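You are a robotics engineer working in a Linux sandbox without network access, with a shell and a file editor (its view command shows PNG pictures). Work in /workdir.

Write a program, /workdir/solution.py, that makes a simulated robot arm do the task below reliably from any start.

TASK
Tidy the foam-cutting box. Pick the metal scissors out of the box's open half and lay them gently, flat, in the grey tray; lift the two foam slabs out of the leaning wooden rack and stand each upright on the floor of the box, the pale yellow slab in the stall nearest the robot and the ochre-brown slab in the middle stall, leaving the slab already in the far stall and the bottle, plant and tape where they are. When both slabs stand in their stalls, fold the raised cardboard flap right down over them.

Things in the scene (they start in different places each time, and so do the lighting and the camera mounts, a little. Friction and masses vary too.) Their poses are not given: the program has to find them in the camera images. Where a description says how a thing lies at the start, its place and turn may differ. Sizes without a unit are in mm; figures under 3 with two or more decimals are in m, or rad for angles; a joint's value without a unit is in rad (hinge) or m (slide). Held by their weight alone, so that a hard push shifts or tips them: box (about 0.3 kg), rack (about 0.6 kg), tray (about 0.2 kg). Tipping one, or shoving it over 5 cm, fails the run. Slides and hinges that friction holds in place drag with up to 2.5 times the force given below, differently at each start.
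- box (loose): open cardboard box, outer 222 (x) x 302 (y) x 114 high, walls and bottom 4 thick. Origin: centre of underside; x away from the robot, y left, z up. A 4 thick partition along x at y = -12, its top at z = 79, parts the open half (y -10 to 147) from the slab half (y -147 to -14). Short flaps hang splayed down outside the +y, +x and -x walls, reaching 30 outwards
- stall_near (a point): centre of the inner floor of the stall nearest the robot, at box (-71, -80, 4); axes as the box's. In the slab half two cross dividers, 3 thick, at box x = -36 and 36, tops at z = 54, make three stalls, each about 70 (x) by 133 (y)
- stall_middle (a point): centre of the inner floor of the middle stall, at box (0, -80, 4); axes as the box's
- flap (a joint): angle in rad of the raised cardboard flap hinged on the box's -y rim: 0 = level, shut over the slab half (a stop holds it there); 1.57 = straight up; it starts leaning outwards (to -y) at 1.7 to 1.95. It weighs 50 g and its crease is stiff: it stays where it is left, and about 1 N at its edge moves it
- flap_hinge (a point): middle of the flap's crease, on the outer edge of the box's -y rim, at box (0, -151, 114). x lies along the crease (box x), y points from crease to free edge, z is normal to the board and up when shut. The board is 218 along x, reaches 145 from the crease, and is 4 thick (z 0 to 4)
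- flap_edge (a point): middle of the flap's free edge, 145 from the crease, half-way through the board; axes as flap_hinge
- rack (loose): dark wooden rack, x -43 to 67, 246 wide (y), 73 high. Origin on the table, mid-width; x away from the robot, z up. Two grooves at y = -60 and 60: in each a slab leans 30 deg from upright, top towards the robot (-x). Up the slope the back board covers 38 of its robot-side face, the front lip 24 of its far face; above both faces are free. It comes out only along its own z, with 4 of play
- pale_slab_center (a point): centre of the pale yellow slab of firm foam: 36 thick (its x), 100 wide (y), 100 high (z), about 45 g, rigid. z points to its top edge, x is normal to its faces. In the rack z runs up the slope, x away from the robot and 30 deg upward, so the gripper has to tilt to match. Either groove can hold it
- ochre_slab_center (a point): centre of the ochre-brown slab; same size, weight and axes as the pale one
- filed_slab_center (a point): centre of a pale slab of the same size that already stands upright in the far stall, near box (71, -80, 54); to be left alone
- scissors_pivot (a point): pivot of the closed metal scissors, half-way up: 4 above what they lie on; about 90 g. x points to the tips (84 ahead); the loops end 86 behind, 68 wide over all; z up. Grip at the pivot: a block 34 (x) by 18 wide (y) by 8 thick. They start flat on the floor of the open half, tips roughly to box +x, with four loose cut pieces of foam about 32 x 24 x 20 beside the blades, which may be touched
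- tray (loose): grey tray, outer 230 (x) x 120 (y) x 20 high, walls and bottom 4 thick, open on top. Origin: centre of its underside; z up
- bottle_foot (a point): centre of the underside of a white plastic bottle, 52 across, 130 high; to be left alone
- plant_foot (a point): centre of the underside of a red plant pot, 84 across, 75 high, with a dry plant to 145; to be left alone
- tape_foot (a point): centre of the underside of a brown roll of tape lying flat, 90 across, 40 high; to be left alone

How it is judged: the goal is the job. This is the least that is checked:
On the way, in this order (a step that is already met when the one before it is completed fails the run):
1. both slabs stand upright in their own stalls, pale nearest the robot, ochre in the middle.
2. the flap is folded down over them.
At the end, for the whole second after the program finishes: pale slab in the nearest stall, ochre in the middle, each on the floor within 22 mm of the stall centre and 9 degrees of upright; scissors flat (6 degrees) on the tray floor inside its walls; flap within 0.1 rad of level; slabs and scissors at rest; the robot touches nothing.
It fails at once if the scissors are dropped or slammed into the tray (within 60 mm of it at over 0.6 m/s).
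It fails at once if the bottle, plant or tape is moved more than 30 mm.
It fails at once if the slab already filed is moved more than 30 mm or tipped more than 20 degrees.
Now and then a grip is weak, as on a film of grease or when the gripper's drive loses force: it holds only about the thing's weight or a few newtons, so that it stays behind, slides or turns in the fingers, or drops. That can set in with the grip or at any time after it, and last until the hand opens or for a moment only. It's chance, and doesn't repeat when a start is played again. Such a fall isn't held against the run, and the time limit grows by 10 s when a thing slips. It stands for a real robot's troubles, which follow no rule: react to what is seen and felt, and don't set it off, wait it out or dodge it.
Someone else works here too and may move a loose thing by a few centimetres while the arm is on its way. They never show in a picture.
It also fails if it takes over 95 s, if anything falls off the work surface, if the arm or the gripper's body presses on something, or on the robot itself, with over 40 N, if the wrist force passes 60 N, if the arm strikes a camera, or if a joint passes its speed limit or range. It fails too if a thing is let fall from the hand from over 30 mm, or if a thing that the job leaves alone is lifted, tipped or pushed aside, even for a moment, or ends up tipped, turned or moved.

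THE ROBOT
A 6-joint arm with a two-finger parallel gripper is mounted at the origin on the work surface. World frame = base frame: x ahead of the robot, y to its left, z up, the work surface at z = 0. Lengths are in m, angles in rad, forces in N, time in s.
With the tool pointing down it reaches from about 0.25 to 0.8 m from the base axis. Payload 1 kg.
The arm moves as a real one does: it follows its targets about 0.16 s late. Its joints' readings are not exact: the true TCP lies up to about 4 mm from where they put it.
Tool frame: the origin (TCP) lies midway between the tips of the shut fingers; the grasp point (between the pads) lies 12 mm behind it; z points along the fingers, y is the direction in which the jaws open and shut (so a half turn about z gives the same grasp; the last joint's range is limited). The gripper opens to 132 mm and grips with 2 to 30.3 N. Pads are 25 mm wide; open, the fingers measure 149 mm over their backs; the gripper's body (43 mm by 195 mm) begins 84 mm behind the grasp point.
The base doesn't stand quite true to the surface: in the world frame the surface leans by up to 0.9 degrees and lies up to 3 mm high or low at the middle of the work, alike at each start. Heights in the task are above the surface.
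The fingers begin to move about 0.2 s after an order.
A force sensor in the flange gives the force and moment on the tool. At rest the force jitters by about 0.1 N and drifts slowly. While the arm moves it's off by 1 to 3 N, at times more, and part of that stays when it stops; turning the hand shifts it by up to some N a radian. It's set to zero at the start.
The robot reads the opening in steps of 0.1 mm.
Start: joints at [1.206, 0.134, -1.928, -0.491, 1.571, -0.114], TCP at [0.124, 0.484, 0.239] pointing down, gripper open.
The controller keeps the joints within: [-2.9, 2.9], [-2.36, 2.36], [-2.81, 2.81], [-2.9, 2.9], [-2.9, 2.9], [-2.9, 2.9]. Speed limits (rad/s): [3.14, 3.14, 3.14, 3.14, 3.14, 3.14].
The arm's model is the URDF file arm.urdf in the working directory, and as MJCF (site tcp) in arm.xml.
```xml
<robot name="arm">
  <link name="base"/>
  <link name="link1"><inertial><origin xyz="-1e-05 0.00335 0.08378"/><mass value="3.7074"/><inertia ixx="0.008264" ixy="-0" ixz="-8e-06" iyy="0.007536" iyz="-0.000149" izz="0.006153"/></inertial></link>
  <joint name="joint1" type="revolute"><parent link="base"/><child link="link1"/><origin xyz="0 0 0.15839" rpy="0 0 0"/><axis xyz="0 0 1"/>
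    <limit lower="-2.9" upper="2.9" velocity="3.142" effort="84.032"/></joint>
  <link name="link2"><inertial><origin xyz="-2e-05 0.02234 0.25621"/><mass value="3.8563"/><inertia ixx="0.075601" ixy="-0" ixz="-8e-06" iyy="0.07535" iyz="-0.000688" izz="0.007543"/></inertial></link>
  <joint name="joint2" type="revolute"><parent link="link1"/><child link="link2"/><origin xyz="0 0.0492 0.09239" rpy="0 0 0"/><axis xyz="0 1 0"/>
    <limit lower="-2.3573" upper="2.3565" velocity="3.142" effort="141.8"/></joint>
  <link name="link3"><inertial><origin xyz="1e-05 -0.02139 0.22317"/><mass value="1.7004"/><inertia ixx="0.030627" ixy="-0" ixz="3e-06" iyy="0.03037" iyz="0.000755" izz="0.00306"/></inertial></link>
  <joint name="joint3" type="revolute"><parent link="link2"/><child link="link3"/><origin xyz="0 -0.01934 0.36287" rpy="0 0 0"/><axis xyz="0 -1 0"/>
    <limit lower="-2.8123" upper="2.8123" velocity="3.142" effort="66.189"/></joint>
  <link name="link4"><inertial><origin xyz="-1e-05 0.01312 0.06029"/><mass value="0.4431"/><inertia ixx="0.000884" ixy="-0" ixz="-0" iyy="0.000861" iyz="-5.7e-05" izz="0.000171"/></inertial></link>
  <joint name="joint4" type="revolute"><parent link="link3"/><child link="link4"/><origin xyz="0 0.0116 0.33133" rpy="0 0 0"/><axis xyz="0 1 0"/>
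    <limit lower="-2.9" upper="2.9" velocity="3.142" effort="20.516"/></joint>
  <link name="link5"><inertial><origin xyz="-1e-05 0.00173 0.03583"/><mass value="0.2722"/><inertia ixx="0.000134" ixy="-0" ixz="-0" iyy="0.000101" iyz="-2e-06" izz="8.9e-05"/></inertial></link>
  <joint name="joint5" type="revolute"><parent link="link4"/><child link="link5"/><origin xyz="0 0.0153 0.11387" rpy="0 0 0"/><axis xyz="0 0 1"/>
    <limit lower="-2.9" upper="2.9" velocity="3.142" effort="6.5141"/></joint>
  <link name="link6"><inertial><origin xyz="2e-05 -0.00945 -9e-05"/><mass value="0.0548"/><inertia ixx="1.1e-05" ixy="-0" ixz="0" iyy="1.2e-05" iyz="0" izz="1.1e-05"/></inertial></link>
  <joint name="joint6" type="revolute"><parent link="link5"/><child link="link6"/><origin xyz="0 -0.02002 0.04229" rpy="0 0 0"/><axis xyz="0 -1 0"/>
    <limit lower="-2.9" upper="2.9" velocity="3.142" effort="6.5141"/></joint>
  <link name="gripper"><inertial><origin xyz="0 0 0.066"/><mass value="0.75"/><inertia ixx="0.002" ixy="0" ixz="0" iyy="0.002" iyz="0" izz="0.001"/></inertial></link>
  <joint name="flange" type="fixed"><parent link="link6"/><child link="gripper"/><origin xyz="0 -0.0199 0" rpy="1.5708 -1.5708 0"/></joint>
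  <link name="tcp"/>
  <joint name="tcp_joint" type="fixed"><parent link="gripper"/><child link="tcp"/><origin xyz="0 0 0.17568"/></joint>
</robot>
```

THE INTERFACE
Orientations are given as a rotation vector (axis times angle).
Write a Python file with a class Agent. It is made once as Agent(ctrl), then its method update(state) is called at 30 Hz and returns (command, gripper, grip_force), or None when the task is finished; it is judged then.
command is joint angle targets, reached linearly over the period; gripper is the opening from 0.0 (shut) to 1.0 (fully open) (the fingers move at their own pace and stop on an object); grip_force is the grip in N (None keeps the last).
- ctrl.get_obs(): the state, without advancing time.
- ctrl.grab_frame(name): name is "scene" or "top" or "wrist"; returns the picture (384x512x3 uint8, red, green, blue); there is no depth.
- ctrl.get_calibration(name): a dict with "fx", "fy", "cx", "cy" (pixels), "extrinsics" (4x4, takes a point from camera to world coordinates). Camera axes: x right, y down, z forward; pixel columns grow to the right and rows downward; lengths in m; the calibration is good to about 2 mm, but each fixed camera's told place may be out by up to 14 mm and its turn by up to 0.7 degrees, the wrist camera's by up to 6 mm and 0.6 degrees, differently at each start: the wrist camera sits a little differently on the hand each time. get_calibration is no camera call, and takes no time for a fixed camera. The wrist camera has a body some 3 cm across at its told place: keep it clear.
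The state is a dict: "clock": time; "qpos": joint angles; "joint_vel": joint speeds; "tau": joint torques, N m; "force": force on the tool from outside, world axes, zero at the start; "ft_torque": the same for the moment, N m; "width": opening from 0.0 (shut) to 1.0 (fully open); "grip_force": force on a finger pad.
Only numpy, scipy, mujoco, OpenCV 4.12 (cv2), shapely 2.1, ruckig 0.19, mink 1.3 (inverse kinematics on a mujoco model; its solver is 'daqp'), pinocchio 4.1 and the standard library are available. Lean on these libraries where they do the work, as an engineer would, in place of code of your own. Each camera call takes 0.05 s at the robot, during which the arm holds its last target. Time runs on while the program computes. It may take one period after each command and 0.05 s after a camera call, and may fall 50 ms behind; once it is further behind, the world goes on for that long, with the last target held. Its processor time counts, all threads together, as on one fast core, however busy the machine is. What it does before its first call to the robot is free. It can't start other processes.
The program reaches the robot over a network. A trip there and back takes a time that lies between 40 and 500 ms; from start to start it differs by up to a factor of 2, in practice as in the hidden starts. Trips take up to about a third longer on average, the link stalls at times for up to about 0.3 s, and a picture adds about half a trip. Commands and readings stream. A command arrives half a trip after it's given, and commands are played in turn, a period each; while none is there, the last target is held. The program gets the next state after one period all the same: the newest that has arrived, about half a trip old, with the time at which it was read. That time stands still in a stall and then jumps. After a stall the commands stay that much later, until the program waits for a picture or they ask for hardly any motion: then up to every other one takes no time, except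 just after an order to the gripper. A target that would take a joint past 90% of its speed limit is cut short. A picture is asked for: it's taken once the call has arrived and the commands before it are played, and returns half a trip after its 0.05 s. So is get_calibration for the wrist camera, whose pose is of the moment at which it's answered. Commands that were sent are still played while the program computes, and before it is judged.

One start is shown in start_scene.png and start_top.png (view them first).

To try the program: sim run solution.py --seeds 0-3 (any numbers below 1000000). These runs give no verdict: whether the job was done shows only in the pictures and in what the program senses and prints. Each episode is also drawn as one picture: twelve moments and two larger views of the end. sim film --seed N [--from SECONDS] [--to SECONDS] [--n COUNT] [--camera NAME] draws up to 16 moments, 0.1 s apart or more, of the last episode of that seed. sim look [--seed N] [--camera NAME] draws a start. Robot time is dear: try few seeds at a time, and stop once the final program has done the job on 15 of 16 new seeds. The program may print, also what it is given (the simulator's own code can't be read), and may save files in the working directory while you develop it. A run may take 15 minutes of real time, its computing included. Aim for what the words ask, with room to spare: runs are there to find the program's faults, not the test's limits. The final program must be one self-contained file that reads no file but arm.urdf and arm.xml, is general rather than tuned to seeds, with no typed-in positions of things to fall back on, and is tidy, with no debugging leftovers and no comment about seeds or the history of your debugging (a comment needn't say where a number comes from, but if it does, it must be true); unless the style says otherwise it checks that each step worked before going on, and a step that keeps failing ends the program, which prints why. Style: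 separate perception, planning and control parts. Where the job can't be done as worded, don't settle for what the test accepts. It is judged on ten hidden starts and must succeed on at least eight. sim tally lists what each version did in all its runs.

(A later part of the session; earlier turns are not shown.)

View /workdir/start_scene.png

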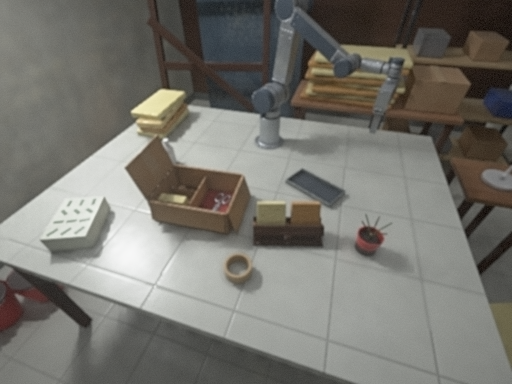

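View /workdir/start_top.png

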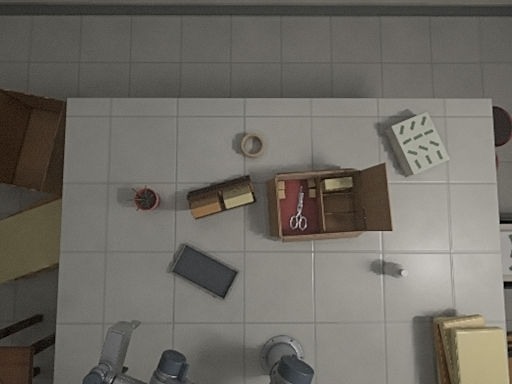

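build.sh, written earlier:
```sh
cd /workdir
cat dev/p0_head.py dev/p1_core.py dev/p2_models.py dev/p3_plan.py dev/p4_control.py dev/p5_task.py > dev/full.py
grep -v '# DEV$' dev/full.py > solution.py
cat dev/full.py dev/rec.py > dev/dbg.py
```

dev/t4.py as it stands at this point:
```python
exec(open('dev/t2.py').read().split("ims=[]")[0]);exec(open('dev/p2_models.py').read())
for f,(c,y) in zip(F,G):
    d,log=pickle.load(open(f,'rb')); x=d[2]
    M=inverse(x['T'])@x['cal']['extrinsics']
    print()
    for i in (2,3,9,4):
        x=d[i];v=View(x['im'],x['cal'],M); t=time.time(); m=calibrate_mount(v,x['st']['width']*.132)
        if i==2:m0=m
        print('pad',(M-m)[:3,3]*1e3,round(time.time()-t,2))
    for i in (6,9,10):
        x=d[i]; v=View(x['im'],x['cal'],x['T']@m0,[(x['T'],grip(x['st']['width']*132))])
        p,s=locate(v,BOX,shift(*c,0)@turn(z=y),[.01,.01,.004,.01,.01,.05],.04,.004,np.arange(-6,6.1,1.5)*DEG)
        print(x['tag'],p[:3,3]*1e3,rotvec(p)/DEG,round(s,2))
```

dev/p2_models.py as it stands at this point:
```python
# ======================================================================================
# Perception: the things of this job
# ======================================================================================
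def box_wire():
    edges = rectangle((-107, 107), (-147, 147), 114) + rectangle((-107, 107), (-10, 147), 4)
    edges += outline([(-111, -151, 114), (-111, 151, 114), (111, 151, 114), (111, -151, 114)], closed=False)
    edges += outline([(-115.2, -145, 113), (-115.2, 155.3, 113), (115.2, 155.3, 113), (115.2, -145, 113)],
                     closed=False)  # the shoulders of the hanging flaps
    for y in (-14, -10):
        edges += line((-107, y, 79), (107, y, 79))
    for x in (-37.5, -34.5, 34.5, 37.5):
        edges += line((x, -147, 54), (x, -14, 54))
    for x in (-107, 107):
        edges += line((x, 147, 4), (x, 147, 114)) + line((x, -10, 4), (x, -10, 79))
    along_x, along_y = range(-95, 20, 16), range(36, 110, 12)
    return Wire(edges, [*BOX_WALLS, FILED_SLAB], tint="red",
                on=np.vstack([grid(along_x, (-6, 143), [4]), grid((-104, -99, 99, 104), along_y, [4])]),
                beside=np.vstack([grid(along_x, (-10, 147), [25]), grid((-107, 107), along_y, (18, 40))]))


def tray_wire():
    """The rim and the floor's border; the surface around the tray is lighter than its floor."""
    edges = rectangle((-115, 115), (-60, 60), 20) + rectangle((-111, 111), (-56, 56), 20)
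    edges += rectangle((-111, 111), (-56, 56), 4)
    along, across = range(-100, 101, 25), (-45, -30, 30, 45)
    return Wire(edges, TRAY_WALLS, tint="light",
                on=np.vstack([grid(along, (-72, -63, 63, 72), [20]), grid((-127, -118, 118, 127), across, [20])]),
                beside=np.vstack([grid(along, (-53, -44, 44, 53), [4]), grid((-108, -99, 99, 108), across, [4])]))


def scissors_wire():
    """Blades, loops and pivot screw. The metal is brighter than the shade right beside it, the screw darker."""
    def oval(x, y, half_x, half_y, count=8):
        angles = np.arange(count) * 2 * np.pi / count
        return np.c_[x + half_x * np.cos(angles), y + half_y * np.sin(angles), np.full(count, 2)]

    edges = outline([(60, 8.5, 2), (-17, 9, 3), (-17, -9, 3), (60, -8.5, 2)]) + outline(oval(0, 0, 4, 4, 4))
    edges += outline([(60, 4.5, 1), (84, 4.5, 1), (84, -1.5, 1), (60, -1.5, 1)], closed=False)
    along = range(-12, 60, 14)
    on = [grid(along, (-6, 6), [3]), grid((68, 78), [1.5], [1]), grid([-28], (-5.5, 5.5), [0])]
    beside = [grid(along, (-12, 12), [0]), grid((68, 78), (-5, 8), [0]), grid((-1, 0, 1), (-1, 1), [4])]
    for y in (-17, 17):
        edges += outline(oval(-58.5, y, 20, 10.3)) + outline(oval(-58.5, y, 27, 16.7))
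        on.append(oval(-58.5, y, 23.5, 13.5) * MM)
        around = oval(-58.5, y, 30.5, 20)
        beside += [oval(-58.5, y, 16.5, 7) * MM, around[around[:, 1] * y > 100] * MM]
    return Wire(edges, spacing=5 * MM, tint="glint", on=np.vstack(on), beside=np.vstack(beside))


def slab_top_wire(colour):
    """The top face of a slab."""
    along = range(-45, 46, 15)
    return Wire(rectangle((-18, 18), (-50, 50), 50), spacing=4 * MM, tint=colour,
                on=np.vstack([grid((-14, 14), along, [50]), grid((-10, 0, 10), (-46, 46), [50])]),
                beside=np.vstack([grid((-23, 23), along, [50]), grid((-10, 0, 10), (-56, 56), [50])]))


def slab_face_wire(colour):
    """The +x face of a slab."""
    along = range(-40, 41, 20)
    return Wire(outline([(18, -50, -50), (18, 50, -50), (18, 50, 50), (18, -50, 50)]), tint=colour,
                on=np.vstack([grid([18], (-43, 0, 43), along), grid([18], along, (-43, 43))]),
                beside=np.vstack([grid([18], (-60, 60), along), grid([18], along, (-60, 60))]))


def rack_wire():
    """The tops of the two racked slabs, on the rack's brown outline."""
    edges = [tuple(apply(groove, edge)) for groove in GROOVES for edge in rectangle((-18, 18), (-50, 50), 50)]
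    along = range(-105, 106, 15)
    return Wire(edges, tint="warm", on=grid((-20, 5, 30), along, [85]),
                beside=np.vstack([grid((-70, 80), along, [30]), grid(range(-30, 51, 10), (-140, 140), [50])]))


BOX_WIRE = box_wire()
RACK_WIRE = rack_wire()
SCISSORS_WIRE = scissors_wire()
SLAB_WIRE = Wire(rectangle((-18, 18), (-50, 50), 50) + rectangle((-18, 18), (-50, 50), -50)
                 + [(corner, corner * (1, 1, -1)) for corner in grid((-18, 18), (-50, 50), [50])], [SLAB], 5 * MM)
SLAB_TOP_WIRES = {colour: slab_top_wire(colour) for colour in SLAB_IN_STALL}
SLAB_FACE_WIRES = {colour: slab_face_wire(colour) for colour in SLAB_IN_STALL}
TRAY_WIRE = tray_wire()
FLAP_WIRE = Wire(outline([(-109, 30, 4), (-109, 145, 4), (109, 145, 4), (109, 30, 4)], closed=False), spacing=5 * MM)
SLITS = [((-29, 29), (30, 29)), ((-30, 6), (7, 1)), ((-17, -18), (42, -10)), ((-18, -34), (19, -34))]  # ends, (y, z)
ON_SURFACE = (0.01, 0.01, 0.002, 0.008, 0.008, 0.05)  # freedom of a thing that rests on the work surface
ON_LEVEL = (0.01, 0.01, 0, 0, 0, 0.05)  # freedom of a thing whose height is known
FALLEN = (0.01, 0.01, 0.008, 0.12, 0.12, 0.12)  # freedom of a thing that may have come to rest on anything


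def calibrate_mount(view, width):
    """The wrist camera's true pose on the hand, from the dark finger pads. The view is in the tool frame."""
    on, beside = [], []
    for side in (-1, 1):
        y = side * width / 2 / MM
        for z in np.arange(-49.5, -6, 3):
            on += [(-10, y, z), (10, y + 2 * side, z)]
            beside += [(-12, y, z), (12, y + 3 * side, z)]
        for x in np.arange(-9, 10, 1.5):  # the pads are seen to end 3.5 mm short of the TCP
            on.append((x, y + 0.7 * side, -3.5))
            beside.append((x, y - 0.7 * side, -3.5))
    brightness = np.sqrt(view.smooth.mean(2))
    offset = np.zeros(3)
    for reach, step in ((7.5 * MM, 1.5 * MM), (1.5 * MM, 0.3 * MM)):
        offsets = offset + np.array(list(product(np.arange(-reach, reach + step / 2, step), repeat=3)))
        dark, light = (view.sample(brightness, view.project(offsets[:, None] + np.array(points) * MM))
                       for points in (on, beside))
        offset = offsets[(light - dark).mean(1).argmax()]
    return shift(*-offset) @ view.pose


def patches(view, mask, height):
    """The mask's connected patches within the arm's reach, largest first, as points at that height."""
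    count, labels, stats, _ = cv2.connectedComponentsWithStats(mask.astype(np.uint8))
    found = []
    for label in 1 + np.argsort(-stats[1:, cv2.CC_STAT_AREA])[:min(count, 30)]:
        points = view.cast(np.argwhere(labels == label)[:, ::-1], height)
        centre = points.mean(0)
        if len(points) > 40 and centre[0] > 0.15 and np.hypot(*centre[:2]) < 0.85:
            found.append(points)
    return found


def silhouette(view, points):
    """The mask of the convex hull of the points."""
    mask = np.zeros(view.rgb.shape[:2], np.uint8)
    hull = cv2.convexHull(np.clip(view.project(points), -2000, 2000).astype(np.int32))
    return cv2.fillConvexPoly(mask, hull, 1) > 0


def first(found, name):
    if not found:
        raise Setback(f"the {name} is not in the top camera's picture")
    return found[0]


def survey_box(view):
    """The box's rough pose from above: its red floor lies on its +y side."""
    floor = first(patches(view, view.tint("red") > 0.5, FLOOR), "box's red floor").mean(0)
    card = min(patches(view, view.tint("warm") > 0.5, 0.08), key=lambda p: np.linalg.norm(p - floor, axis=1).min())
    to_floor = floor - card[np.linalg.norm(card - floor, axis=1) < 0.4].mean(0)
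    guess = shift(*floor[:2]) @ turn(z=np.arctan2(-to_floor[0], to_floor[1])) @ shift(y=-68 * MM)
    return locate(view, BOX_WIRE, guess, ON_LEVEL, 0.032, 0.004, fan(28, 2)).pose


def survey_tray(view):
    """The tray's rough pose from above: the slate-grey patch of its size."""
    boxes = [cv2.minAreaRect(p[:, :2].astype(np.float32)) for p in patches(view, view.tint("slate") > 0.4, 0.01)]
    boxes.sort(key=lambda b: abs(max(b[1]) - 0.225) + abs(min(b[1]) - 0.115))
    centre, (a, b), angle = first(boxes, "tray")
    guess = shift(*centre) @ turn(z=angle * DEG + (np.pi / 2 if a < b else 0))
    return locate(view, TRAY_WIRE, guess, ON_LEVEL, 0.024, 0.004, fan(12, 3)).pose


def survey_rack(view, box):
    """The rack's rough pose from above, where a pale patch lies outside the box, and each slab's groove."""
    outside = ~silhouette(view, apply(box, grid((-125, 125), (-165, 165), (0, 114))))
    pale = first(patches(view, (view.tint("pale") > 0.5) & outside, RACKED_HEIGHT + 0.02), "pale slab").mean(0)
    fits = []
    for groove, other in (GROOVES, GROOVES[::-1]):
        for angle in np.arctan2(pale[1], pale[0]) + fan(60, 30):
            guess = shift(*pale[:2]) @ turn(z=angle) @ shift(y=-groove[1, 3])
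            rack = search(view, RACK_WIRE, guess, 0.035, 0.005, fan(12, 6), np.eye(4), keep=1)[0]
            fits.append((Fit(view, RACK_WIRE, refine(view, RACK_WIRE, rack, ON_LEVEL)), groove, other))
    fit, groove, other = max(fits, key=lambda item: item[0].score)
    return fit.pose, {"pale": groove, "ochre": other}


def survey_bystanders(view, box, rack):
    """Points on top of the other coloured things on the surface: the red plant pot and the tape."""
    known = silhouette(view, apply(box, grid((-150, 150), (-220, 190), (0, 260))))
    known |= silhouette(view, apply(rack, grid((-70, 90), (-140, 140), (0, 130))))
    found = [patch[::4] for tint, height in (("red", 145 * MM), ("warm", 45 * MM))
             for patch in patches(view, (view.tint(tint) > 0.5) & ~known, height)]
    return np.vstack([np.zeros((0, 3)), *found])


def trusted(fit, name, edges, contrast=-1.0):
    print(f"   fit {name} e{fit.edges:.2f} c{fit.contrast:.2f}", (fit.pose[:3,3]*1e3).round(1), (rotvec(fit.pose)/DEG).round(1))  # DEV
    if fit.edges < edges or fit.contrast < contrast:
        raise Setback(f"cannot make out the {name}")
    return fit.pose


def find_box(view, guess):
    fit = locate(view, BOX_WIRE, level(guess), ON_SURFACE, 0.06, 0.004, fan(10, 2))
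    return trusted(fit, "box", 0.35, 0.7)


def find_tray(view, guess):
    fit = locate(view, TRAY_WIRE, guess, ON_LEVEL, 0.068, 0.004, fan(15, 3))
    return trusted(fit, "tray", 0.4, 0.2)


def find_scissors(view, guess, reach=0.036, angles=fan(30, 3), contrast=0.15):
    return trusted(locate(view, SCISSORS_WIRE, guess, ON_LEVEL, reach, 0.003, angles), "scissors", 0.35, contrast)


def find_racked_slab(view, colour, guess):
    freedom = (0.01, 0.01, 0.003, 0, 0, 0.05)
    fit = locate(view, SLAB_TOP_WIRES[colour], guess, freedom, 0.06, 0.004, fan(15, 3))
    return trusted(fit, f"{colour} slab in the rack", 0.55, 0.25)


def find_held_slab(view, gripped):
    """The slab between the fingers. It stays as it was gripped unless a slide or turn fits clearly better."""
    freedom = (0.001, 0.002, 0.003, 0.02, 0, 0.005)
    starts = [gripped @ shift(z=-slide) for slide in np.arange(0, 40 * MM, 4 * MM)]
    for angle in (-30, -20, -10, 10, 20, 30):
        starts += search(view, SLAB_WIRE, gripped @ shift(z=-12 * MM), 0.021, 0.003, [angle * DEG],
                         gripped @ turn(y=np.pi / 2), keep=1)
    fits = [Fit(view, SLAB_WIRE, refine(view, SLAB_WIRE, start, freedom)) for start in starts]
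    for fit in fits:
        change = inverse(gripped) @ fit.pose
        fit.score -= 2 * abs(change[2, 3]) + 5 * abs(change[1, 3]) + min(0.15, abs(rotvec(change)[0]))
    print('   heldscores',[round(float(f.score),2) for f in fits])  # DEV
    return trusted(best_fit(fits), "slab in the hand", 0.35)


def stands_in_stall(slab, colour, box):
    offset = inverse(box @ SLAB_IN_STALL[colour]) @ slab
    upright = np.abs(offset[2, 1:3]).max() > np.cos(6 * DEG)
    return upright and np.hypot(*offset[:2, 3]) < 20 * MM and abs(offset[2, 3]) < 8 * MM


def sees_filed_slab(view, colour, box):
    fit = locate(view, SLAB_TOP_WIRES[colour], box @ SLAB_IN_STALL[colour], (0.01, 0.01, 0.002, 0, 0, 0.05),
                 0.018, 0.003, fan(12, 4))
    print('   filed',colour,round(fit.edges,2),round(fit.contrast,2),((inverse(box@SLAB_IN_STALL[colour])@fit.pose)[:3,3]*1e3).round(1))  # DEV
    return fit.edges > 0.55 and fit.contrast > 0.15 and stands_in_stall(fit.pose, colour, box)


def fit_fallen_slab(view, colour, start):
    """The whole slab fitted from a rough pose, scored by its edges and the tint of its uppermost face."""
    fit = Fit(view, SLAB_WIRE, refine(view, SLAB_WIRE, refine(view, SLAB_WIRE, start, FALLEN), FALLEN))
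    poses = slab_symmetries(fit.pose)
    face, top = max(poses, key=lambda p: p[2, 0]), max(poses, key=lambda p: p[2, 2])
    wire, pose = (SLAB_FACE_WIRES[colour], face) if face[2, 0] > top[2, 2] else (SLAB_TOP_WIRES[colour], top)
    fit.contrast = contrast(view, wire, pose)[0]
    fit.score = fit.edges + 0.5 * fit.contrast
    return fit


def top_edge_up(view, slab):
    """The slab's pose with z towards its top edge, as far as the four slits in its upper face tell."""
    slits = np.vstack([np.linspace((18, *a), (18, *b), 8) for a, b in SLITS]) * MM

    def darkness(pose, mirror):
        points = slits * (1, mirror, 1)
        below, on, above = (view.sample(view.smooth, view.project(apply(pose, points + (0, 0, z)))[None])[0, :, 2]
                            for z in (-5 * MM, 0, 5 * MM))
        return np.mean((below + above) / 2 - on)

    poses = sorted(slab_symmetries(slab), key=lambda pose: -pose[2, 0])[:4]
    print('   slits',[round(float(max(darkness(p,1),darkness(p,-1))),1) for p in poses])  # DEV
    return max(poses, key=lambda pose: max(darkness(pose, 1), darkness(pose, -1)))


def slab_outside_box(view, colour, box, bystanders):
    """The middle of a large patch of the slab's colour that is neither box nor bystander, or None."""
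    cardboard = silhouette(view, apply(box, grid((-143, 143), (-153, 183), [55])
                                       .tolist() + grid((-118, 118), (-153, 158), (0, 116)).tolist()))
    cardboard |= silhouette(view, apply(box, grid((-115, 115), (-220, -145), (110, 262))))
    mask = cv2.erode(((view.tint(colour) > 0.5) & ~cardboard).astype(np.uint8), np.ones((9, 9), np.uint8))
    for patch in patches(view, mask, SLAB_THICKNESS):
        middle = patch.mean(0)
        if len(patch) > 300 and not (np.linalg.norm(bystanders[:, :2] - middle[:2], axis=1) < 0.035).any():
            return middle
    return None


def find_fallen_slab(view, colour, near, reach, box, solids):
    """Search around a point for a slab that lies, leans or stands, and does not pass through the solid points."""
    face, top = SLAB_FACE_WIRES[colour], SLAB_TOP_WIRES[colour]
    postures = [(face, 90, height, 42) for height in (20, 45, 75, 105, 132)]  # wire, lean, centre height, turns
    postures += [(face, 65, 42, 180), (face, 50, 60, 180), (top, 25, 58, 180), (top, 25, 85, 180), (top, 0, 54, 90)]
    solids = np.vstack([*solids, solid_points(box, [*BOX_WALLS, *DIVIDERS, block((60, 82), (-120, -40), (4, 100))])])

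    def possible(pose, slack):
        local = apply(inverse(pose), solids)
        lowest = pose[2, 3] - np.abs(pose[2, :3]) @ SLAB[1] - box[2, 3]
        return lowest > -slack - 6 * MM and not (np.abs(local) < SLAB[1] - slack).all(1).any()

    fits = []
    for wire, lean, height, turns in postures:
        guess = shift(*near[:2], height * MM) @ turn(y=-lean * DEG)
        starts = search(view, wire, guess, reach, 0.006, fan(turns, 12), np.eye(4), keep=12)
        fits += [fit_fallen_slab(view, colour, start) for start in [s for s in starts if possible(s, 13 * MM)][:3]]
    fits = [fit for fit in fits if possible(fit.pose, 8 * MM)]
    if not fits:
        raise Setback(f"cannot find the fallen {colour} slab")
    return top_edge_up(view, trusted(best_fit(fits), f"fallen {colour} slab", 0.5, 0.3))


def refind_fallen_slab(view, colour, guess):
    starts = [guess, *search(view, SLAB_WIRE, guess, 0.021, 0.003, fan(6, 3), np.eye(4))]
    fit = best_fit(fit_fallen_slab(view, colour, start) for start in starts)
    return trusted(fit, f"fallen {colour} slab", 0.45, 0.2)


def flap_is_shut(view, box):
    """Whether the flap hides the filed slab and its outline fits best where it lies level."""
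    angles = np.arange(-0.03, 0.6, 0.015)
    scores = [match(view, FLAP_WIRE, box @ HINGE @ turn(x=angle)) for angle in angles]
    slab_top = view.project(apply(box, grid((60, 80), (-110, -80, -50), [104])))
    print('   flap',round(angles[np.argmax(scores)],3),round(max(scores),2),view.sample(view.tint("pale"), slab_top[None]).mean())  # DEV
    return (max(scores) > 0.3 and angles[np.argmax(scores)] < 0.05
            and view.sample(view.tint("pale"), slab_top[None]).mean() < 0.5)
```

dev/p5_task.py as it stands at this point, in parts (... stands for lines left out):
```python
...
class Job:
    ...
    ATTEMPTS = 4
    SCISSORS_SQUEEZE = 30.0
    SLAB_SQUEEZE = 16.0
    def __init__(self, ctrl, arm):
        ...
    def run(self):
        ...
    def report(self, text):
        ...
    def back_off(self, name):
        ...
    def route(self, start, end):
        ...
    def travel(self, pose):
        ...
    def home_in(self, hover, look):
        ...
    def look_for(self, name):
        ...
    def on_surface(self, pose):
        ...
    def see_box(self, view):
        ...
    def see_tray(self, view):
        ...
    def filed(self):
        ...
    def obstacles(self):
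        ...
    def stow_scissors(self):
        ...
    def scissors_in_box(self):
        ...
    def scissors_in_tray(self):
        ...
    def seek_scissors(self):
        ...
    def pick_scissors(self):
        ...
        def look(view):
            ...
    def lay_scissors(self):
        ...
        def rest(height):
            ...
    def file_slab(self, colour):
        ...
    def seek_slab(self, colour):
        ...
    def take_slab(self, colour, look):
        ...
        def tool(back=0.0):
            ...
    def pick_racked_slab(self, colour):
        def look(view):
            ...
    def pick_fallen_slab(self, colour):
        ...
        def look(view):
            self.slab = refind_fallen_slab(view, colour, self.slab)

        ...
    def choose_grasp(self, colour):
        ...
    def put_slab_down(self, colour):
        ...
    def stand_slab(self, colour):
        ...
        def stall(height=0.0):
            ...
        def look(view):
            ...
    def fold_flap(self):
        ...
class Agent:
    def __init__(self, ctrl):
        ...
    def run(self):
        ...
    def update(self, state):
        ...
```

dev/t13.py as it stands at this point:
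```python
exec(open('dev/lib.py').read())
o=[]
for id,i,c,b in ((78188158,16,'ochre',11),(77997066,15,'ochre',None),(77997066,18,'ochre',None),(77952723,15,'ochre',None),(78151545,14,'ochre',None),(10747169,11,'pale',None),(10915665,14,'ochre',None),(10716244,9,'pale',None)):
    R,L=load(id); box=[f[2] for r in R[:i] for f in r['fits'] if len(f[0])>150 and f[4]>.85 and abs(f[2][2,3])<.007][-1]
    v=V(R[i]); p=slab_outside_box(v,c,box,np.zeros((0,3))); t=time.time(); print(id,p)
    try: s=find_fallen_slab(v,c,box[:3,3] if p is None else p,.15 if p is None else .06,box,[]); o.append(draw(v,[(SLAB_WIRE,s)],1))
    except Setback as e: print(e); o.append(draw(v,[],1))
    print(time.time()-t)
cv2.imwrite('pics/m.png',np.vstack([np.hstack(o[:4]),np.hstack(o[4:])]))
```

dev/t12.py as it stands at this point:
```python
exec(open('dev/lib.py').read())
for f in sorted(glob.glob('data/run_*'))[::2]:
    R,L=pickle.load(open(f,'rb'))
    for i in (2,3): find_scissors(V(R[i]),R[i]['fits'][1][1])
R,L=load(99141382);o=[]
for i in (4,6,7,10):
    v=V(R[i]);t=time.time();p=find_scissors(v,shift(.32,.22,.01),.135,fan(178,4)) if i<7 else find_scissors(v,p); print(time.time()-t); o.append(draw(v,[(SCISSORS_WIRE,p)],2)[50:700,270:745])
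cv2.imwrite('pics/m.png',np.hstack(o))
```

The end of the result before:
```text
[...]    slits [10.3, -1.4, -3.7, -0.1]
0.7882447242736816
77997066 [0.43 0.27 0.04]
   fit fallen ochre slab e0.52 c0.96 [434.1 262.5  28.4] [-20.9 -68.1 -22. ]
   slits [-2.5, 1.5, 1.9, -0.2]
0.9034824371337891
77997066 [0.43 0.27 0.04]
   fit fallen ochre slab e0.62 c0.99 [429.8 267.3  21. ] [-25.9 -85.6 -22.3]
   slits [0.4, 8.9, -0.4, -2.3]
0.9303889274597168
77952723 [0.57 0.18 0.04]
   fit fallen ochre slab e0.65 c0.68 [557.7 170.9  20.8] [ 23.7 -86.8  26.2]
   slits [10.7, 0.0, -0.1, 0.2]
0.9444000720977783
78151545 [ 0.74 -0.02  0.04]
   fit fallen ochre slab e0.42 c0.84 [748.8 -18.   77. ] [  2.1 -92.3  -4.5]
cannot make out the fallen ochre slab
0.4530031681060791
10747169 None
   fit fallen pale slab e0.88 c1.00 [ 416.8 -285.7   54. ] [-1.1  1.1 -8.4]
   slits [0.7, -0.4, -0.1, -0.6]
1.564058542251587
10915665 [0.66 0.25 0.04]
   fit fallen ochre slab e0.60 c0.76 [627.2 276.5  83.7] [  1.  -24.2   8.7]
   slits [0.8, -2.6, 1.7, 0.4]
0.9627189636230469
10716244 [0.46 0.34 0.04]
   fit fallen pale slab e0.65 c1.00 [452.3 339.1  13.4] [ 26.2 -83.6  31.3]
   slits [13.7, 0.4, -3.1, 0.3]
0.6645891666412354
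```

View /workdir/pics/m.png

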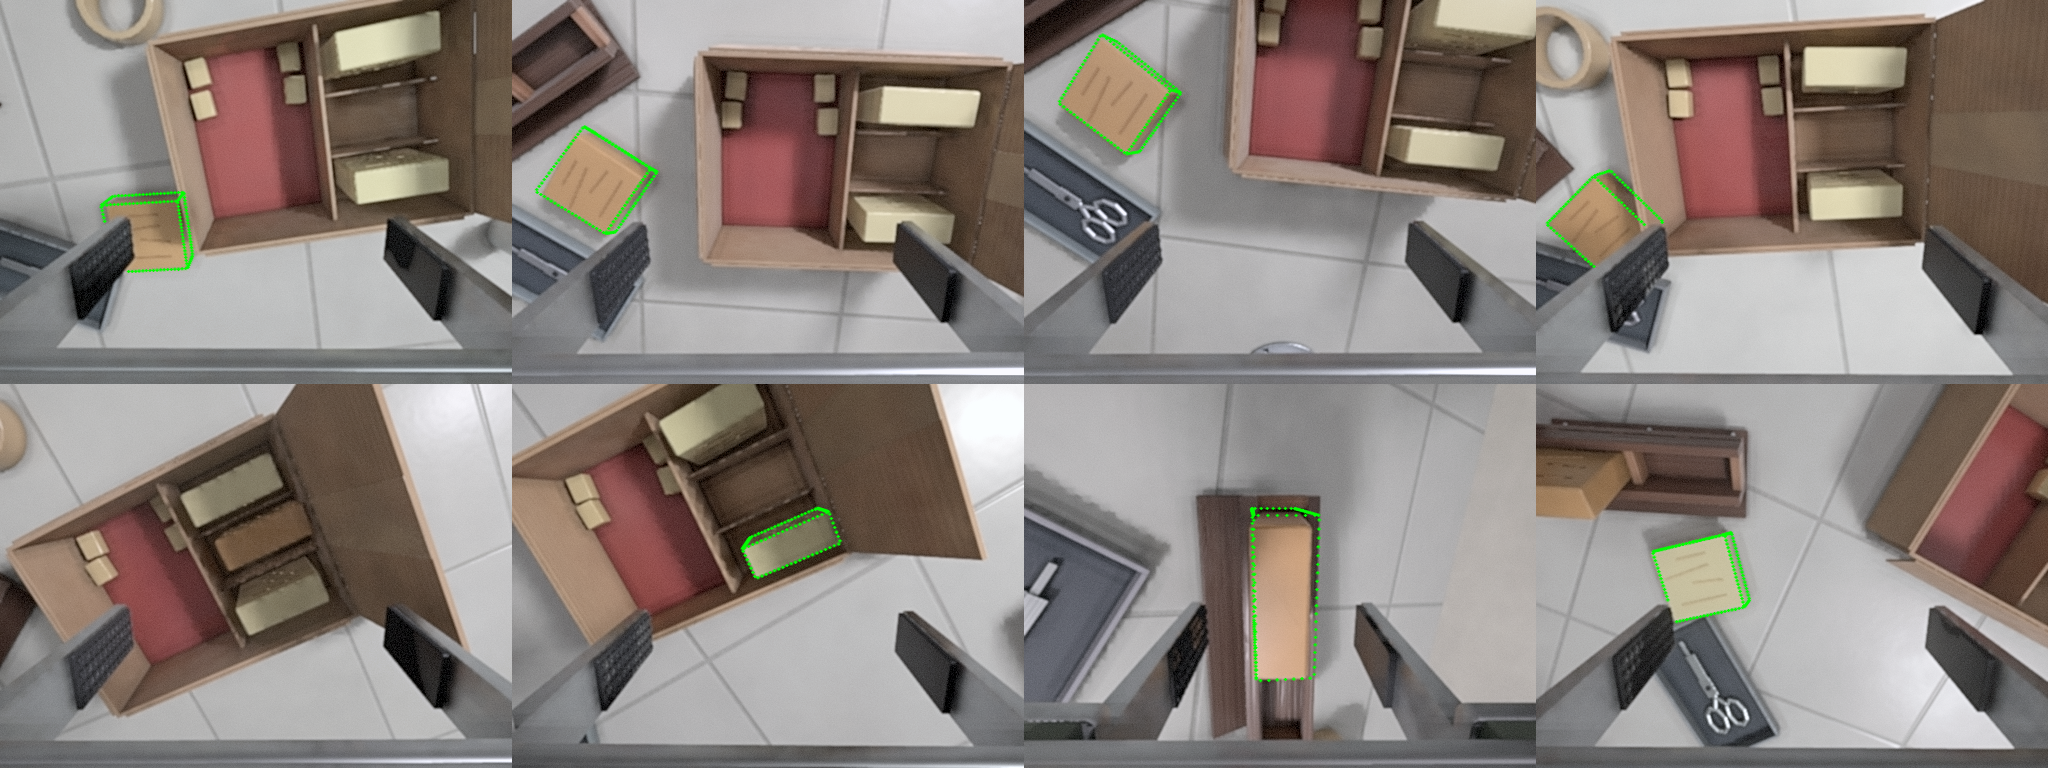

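```bash
cd /workdir; python - <<'E'
exec(open('dev/sub.py').read())
sub('dev/p2_models.py',[(('def fit_fallen_slab','def top_edge_up'),'''def fit_fallen_slab(view, colour, start, surface):
    """The whole slab fitted from a rough pose, scored by its edges and the tint of its uppermost face.

    If it fits nearly as well resting squarely on the surface, that is how it is taken to rest.
    """
    def scored(pose, bonus):
        fit = Fit(view, SLAB_WIRE, pose)
        face, top = (max(slab_symmetries(pose), key=lambda p: p[2, axis]) for axis in (0, 2))
        wire, seen = (SLAB_FACE_WIRES[colour], face) if face[2, 0] > top[2, 2] else (SLAB_TOP_WIRES[colour], top)
        fit.contrast = contrast(view, wire, seen)[0]
        fit.score = fit.edges + 0.5 * fit.contrast + bonus
        return fit

    free = refine(view, SLAB_WIRE, refine(view, SLAB_WIRE, start, FALLEN), FALLEN)
    fits = [scored(free, 0.0)]
    axis = np.abs(free[2, :3]).argmax()
    up, height = free[:3, axis] * np.sign(free[2, axis]), surface + SLAB[1, axis]
    if up[2] > np.cos(20 * DEG) and abs(free[2, 3] - height) < 15 * MM:
        centre = view.cast(view.project(free[None, :3, 3]), height)[0]
        square = shift(*centre) @ turn(*np.cross(up, (0, 0, 1))) @ shift(*-free[:3, 3]) @ free
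        about_up = np.eye(3)[axis]
        fits.append(scored(refine(view, SLAB_WIRE, square, [*0.01 * (1 - about_up), *0.05 * about_up]), 0.1))
    return best_fit(fits)


'''),
('[fit_fallen_slab(view, colour, start) for start in [s for s in starts if possible(s, 13 * MM)][:3]]','''[fit_fallen_slab(view, colour, start, box[2, 3])
                 for start in [s for s in starts if possible(s, 13 * MM)][:3]]'''),
('def refind_fallen_slab(view, colour, guess):','def refind_fallen_slab(view, colour, guess, surface):'),
('fit_fallen_slab(view, colour, start) for start in starts','fit_fallen_slab(view, colour, start, surface) for start in starts'),
(('def slab_outside_box','    cardboard ='),'''def slab_outside_box(view, colour, box, bystanders):
    """The middle of a large patch of the slab's colour that is neither box nor bystander, or None."""
'''),
('''        if len(patch) > 300 and not (''','''        solid = len(patch) > 0.75 * cv2.contourArea(cv2.convexHull(view.project(patch).astype(np.float32)))
        if len(patch) > 300 and solid and not ('''),
])
sub('dev/p5_task.py',[('refind_fallen_slab(view, colour, self.slab)','refind_fallen_slab(view, colour, self.slab, self.box[2, 3])')])
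E
bash dev/build.sh; python dev/t13.py | grep -E "fit|cannot|None"; cat > dev/t14.py <<'E'
exec(open('dev/lib.py').read())
for f in sorted(glob.glob('data/run_*')):
    R,L=pickle.load(open(f,'rb')); v=V(R[1]); b=survey_box(v); r,g=survey_rack(v,b); B=survey_bystanders(v,b,r)
    print(f,[(int((abs(B[:,2]-h)<.001).sum()),B[abs(B[:,2]-h)<.001][:,:2].min(0,initial=9),B[abs(B[:,2]-h)<.001][:,:2].max(0,initial=-9)) for h in (.145,.045)])
E
python dev/t14.py | head -30;  echo '{"grips":[3,3,2],"delay":[1.2,2.0]}' > dev/inject.json; sim run dev/drop.py --seeds 21-24 > data/log5.txt;  cut -c1-260 data/log5.txt | grep -v -E "heldscores|fit (box|tray|slab in|scissors|.* in the rack)|held|drawn|lean|in box|surface"
```

```text
   fit fallen ochre slab e0.49 c0.75 [429.1  91.4  22.4] [ -3.3 -90.   -3.3]
cannot make out the fallen ochre slab
   fit fallen ochre slab e0.51 c0.90 [429.4 266.6  21.7] [-24.5 -87.6 -24.6]
   fit fallen ochre slab e0.54 c1.00 [430.3 267.6  21.7] [-24.8 -87.5 -24.8]
   fit fallen ochre slab e0.60 c0.68 [557.7 171.5  19.9] [ 25.3 -87.4  25.3]
   fit fallen ochre slab e0.41 c0.79 [769.3   8.9  22.7] [ -0.7 -90.   -0.7]
cannot make out the fallen ochre slab
10747169 None
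   fit fallen pale slab e0.79 c1.00 [ 417.2 -285.1   53.7] [-0.   0.  -7.8]
   fit fallen ochre slab e0.60 c0.76 [627.2 276.5  83.7] [  1.  -24.2   8.7]
   fit fallen pale slab e0.65 c1.00 [452.3 339.1  13.4] [ 26.2 -83.6  31.3]
data/run_10562836.pkl [(31, array([0.56, 0.47]), array([0.63, 0.54])), (76, array([0.56, 0.07]), array([0.82, 0.58]))]
data/run_10716244.pkl [(0, array([9., 9.]), array([-9., -9.])), (0, array([9., 9.]), array([-9., -9.]))]
data/run_10747169.pkl [(33, array([0.48, 0.48]), array([0.55, 0.54])), (127, array([0.48, 0.04]), array([0.82, 0.58]))]
data/run_10915665.pkl [(50, array([0.51, 0.45]), array([0.59, 0.53])), (131, array([ 0.52, -0.01]), array([0.82, 0.56]))]
data/run_16371584.pkl [(43, array([0.52, 0.46]), array([0.59, 0.54])), (122, array([0.52, 0.08]), array([0.82, 0.58]))]
data/run_16371891.pkl [(81, array([0.45, 0.55]), array([0.53, 0.64])), (152, array([0.45, 0.04]), array([0.79, 0.69]))]
data/run_16647722.pkl [(56, array([0.49, 0.47]), array([0.56, 0.55])), (128, array([0.49, 0.02]), array([0.83, 0.58]))]
data/run_16647723.pkl [(58, array([0.58, 0.45]), array([0.65, 0.53])), (114, array([0.59, 0.  ]), array([0.84, 0.57]))]
data/run_16647737.pkl [(75, array([0.47, 0.51]), array([0.55, 0.6 ])), (125, array([0.47, 0.06]), array([0.8 , 0.64]))]
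data/run_16673999.pkl [(35, array([0.52, 0.41]), array([0.59, 0.49])), (70, array([0.52, 0.44]), array([0.6 , 0.53]))]
data/run_16698207.pkl [(72, array([0.55, 0.49]), array([0.62, 0.58])), (124, array([0.56, 0.01]), array([0.84, 0.62]))]
data/run_16725571.pkl [(76, array([0.5 , 0.51]), array([0.57, 0.6 ])), (136, array([ 0.49, -0.  ]), array([0.77, 0.64]))]
data/run_16728247.pkl [(52, array([0.48, 0.52]), array([0.55, 0.6 ])), (112, array([0.47, 0.08]), array([0.79, 0.64]))]
data/run_57299642.pkl [(13, array([0.54, 0.47]), array([0.6, 0.5])), (62, array([0.53, 0.05]), array([0.82, 0.57]))]
data/run_57822158.pkl [(47, array([0.53, 0.5 ]), array([0.6 , 0.57])), (103, array([0.53, 0.01]), array([0.85, 0.61]))]
data/run_77952723.pkl [(54, array([0.49, 0.47]), array([0.56, 0.54])), (123, array([0.49, 0.11]), array([0.81, 0.58]))]
data/run_77997066.pkl [(85, array([0.16, 0.49]), array([0.54, 0.85])), (125, array([0.46, 0.09]), array([0.81, 0.61]))]
data/run_78151545.pkl [(68, array([0.56, 0.45]), array([0.63, 0.53])), (122, array([ 0.56, -0.03]), array([0.8 , 0.56]))]
data/run_78188158.pkl [(55, array([0.51, 0.58]), array([0.58, 0.66])), (0, array([9., 9.]), array([-9., -9.]))]
data/run_98844462.pkl [(32, array([0.5 , 0.51]), array([0.57, 0.59])), (82, array([0.5 , 0.11]), array([0.78, 0.63]))]
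data/run_98979440.pkl [(40, array([0.48, 0.52]), array([0.55, 0.59])), (59, array([0.48, 0.55]), array([0.56, 0.63]))]
data/run_99141382.pkl [(86, array([0.42, 0.6 ]), array([0.5 , 0.68])), (135, array([0.41, 0.03]), array([0.75, 0.73]))]
data/run_99325786.pkl [(61, array([0.48, 0.49]), array([0.56, 0.57])), (95, array([0.48, 0.52]), array([0.56, 0.62]))]
seed 21: ran (95.02 s, 5.58 s of it while the program computed)
  peaks (forces smoothed over 0.04 s; joint_speed as a share of its limit): {'wrist_N': 17.53, 'joint_speed': 0.87}
  printed:
    id 19812068
       touch 8.8 7.0 lowest 1.2 5.5 27.9 sag -0.2
       width 17.6 29.6
       touch 12.1 8.7 lowest 0.7 2.9 17.6 sag -0.5
     18.7 s  scissors: done
       width 36.0 15.9
    INJECT 2 1.97 26.2
     26.9 s  pale: it slipped out of the hand
       fit fallen pale slab e0.79 c0.92 [567.6 -76.   26.1] [  3.  -87.7  -1.1]
       slits [0.2, -0.6, 0.1, 3.6]
       grasp 0.1 0.114 [-0.91  0.   -0.42] [ 0.39  0.05 -0.92]
       fit fallen pale slab e0.68 c0.85 [567.9 -74.6  35.2] [ -6.4 -88.9   8.3]
       fit fallen pale slab e0.83 c0.88 [570.  -74.6  35. ] [-11.6 -88.   12.6]
     36.6 s  pale: the arm cannot reach the place it needs
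     36.7 s  pale: the arm cannot reach the place it needs
       fit fallen pale slab e0.82 c0.92 [566.9 -74.8  37.7] [ -2.5 -88.2   4.1]
       slits [-0.2, 0.2, -0.3, -0.6]
       grasp 0.1 0.128 [-0.91  0.   -0.42] [-0.04  0.35 -0.93]
       fit fallen pale slab e0.84 c0.67 [566.1 -71.5  34. ] [ 59.  -57.5  75.8]
       fit fallen pale slab e0.84 c0.66 [566.5 -69.9  33.7] [ 57.8 -54.6  76.3]
       width 100.1 16.0
       touch 46.5 42.6 lowest 37.7 5.9 100.1 sag -1.4
       grasp 0.036000000000000004 0.076 [ 0. -0. -1.] [-0. -0. -1.]
       fit fallen pale slab e0.81 c0.94 [623.3 133.8  39.4] [  0.2   4.  -88.6]
       fit fallen pale slab e0.67 c0.95 [625.  133.4  39.9] [ -0.2   1.9 -88.5]
       width 36.2 15.8
       touch 61.4 57.6 lowest 52.9 4.4 36.0 sag -0.8
       filed pale 0.88 0.99 [ 8.6  0.6 -0.5]
     67.6 s  pale: done
       width 36.3 15.8
       touch 71.8 67.9 lowest 52.9 4.4 36.0 sag -0.8
       filed pale 0.93 0.96 [ 6.3  0.  -0.3]
       filed ochre 0.83 0.76 [3.3 3.2 1. ]
     83.1 s  ochre: done
       touch 120.0 116.6 lowest 110.8 5.5 0.5 sag -0.2
       flap -0.015 0.6 0.0
     93.5 s  flap: done
    The job is done.
seed 22: ran (70.79 s, 3.64 s of it while the program computed)
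  peaks (forces smoothed over 0.04 s; joint_speed as a share of its limit): {'wrist_N': 24.89, 'joint_speed': 0.84}
  printed:
    id 19888347
       touch 8.9 7.0 lowest 1.2 2.9 27.9 sag -0.1
       width 17.6 29.7
       touch 12.5 9.6 lowest 0.8 3.1 17.6 sag -0.2
     17.6 s  scissors: done
       width 36.0 15.9
    INJECT 2 1.46 24.8
     25.5 s  pale: it slipped out of the hand
       fit fallen pale slab e0.74 c0.92 [486.2 225.   42.8] [ 0.1  0.9 -8.3]
       slits [0.1, -0.1, -0.4, -0.3]
       grasp 0.036000000000000004 0.076 [ 0. -0. -1.] [-0.01  0.   -1.  ]
       fit fallen pale slab e0.85 c1.00 [487.5 218.1  40.4] [-4.9 -0.3 -7.8]
       fit fallen pale slab e0.73 c0.99 [486.9 222.2  46.3] [-0.2  0.5 -7.2]
       width 36.0 15.9
       touch 63.9 60.0 lowest 52.9 3.7 36.0 sag -1.0
       filed pale 0.93 1.0 [7.6 1.6 0.1]
     43.7 s  pale: done
       width 36.0 15.9
       touch 74.9 71.0 lowest 52.6 5.0 36.0 sag -0.8
       filed pale 0.89 0.98 [ 5.1  0.7 -0.9]
       filed ochre 0.81 0.81 [ 2.  -4.8  0.6]
     58.9 s  ochre: done
       touch 119.9 116.7 lowest 110.8 6.7 0.5 sag -0.2
       flap -0.03 0.51 0.0
     69.3 s  flap: done
    The job is done.
seed 23: ran (61.77 s, 4.45 s of it while the program computed)
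  peaks (forces smoothed over 0.04 s; joint_speed as a share of its limit): {'wrist_N': 18.42, 'joint_speed': 0.82}; upsets: ['tray was moved 27 mm at 1.7 s']
  printed:
    id 19950789
       touch 7.4 5.5 lowest 0.1 3.9 27.9 sag -0.1
       width 17.6 30.2
      9.4 s  scissors: it slipped out of the hand
       touch 7.8 6.0 lowest -0.9 3.0 27.9 sag -0.1
       width 17.4 29.6
       touch 12.6 9.2 lowest -0.4 3.1 17.4 sag -0.6
     26.4 s  scissors: done
       width 36.0 16.0
    INJECT 3 1.51 33.5
     34.2 s  pale: it slipped out of the hand
       fit fallen pale slab e0.79 c1.00 [553.3 181.2  14.5] [-20.1 -86.  -21.2]
       slits [0.2, -1.4, 0.6, 5.8]
       grasp 0.1 0.128 [-0.82  0.   -0.57] [ 0.48 -0.24 -0.84]
       fit fallen pale slab e0.78 c0.75 [558.2 181.8  15.8] [-20.8 -88.9 -20.4]
       fit fallen pale slab e0.78 c0.75 [560.  180.6  15.5] [-20.4 -88.2 -21.7]
       width 100.2 16.0
       touch 48.3 43.3 lowest 36.6 3.4 100.2 sag -0.7
       grasp 0.036000000000000004 0.076 [ 0. -0. -1.] [-0. -0. -1.]
       fit fallen pale slab e0.44 c1.00 [368.1  16.9  50.6] [  0.    0.  -87.2]
     52.8 s  pale: cannot make out the fallen pale slab
       fit fallen pale slab e0.56 c1.00 [368.   14.5  50.6] [ 0.  -0.  89.2]
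       slits [-0.1, -0.3, -0.1, 0.7]
       grasp 0.036000000000000004 0.076 [ 0. -0. -1.] [-0.  0. -1.]
       fit fallen pale slab e0.42 c1.00 [368.1  17.9  50.6] [  0.    0.  -88.6]
     56.7 s  pale: cannot make out the fallen pale slab
       fit fallen pale slab e0.56 c1.00 [368.   14.5  50.6] [ 0.  -0.  89.1]
       slits [-0.1, -0.3, -0.1, 0.3]
       grasp 0.036000000000000004 0.076 [ 0. -0. -1.] [ 0.  0. -1.]
       fit fallen pale slab e0.40 c1.00 [368.   17.8  50.6] [  0.   -0.  -88.9]
     60.4 s  pale: cannot make out the fallen pale slab
    Stopped, the job is not done: step 'pale' failed 4 times, last because cannot make out the fallen pale slab
seed 24: ran (88.53 s, 4.08 s of it while the program computed)
  peaks (forces smoothed over 0.04 s; joint_speed as a share of its limit): {'wrist_N': 15.43, 'joint_speed': 0.85}; upsets: ['tray was moved 35 mm at 2.1 s']
  printed:
    id 19881844
       touch 9.7 7.7 lowest 1.8 3.0 27.9 sag -0.3
       width 17.6 29.6
       touch 12.1 9.0 lowest 1.0 3.2 17.6 sag -0.2
     18.2 s  scissors: done
       width 36.0 15.9
    INJECT 2 1.9 25.9
     26.6 s  pale: it slipped out of the hand
       fit fallen pale slab e0.86 c1.00 [490.5  16.6  20. ] [-21.8 -87.7 -22.1]
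       slits [7.0, 0.1, -1.2, 0.0]
       grasp 0.1 0.128 [-0.82  0.   -0.57] [ 0.5  -0.27 -0.82]
       fit fallen pale slab e0.78 c0.75 [492.2  14.8  16.4] [-22.3 -86.9 -21.7]
       fit fallen pale slab e0.79 c0.75 [492.7  15.2  17.5] [-22.1 -87.  -21.9]
       width 100.1 16.0
       touch 46.6 40.6 lowest 38.0 4.9 100.1 sag -1.2
       grasp 0.036000000000000004 0.076 [ 0. -0. -1.] [-0. -0. -1.]
       fit fallen pale slab e0.61 c1.00 [594.3 123.7  42.3] [ -4.8   1.6 -90.3]
       fit fallen pale slab e0.60 c0.99 [596.2 126.2  44.1] [ -0.2   1.4 -90.6]
       width 36.2 15.9
       touch 63.9 59.9 lowest 53.0 4.3 36.2 sag -0.8
       filed pale 0.86 1.0 [ 4.1 -0.   0.3]
     60.6 s  pale: done
       width 36.0 15.9
       touch 67.0 63.3 lowest 53.0 3.9 36.0 sag -0.6
       filed pale 0.93 0.97 [3.8 0.1 0.1]
       filed ochre 0.82 0.8 [1.5 4.5 0.5]
     76.9 s  ochre: done
       touch 120.8 117.4 lowest 110.9 5.4 0.5 sag -0.2
       flap -0.015 0.56 0.0
     87.0 s  flap: done
    The job is done.
4 run
```

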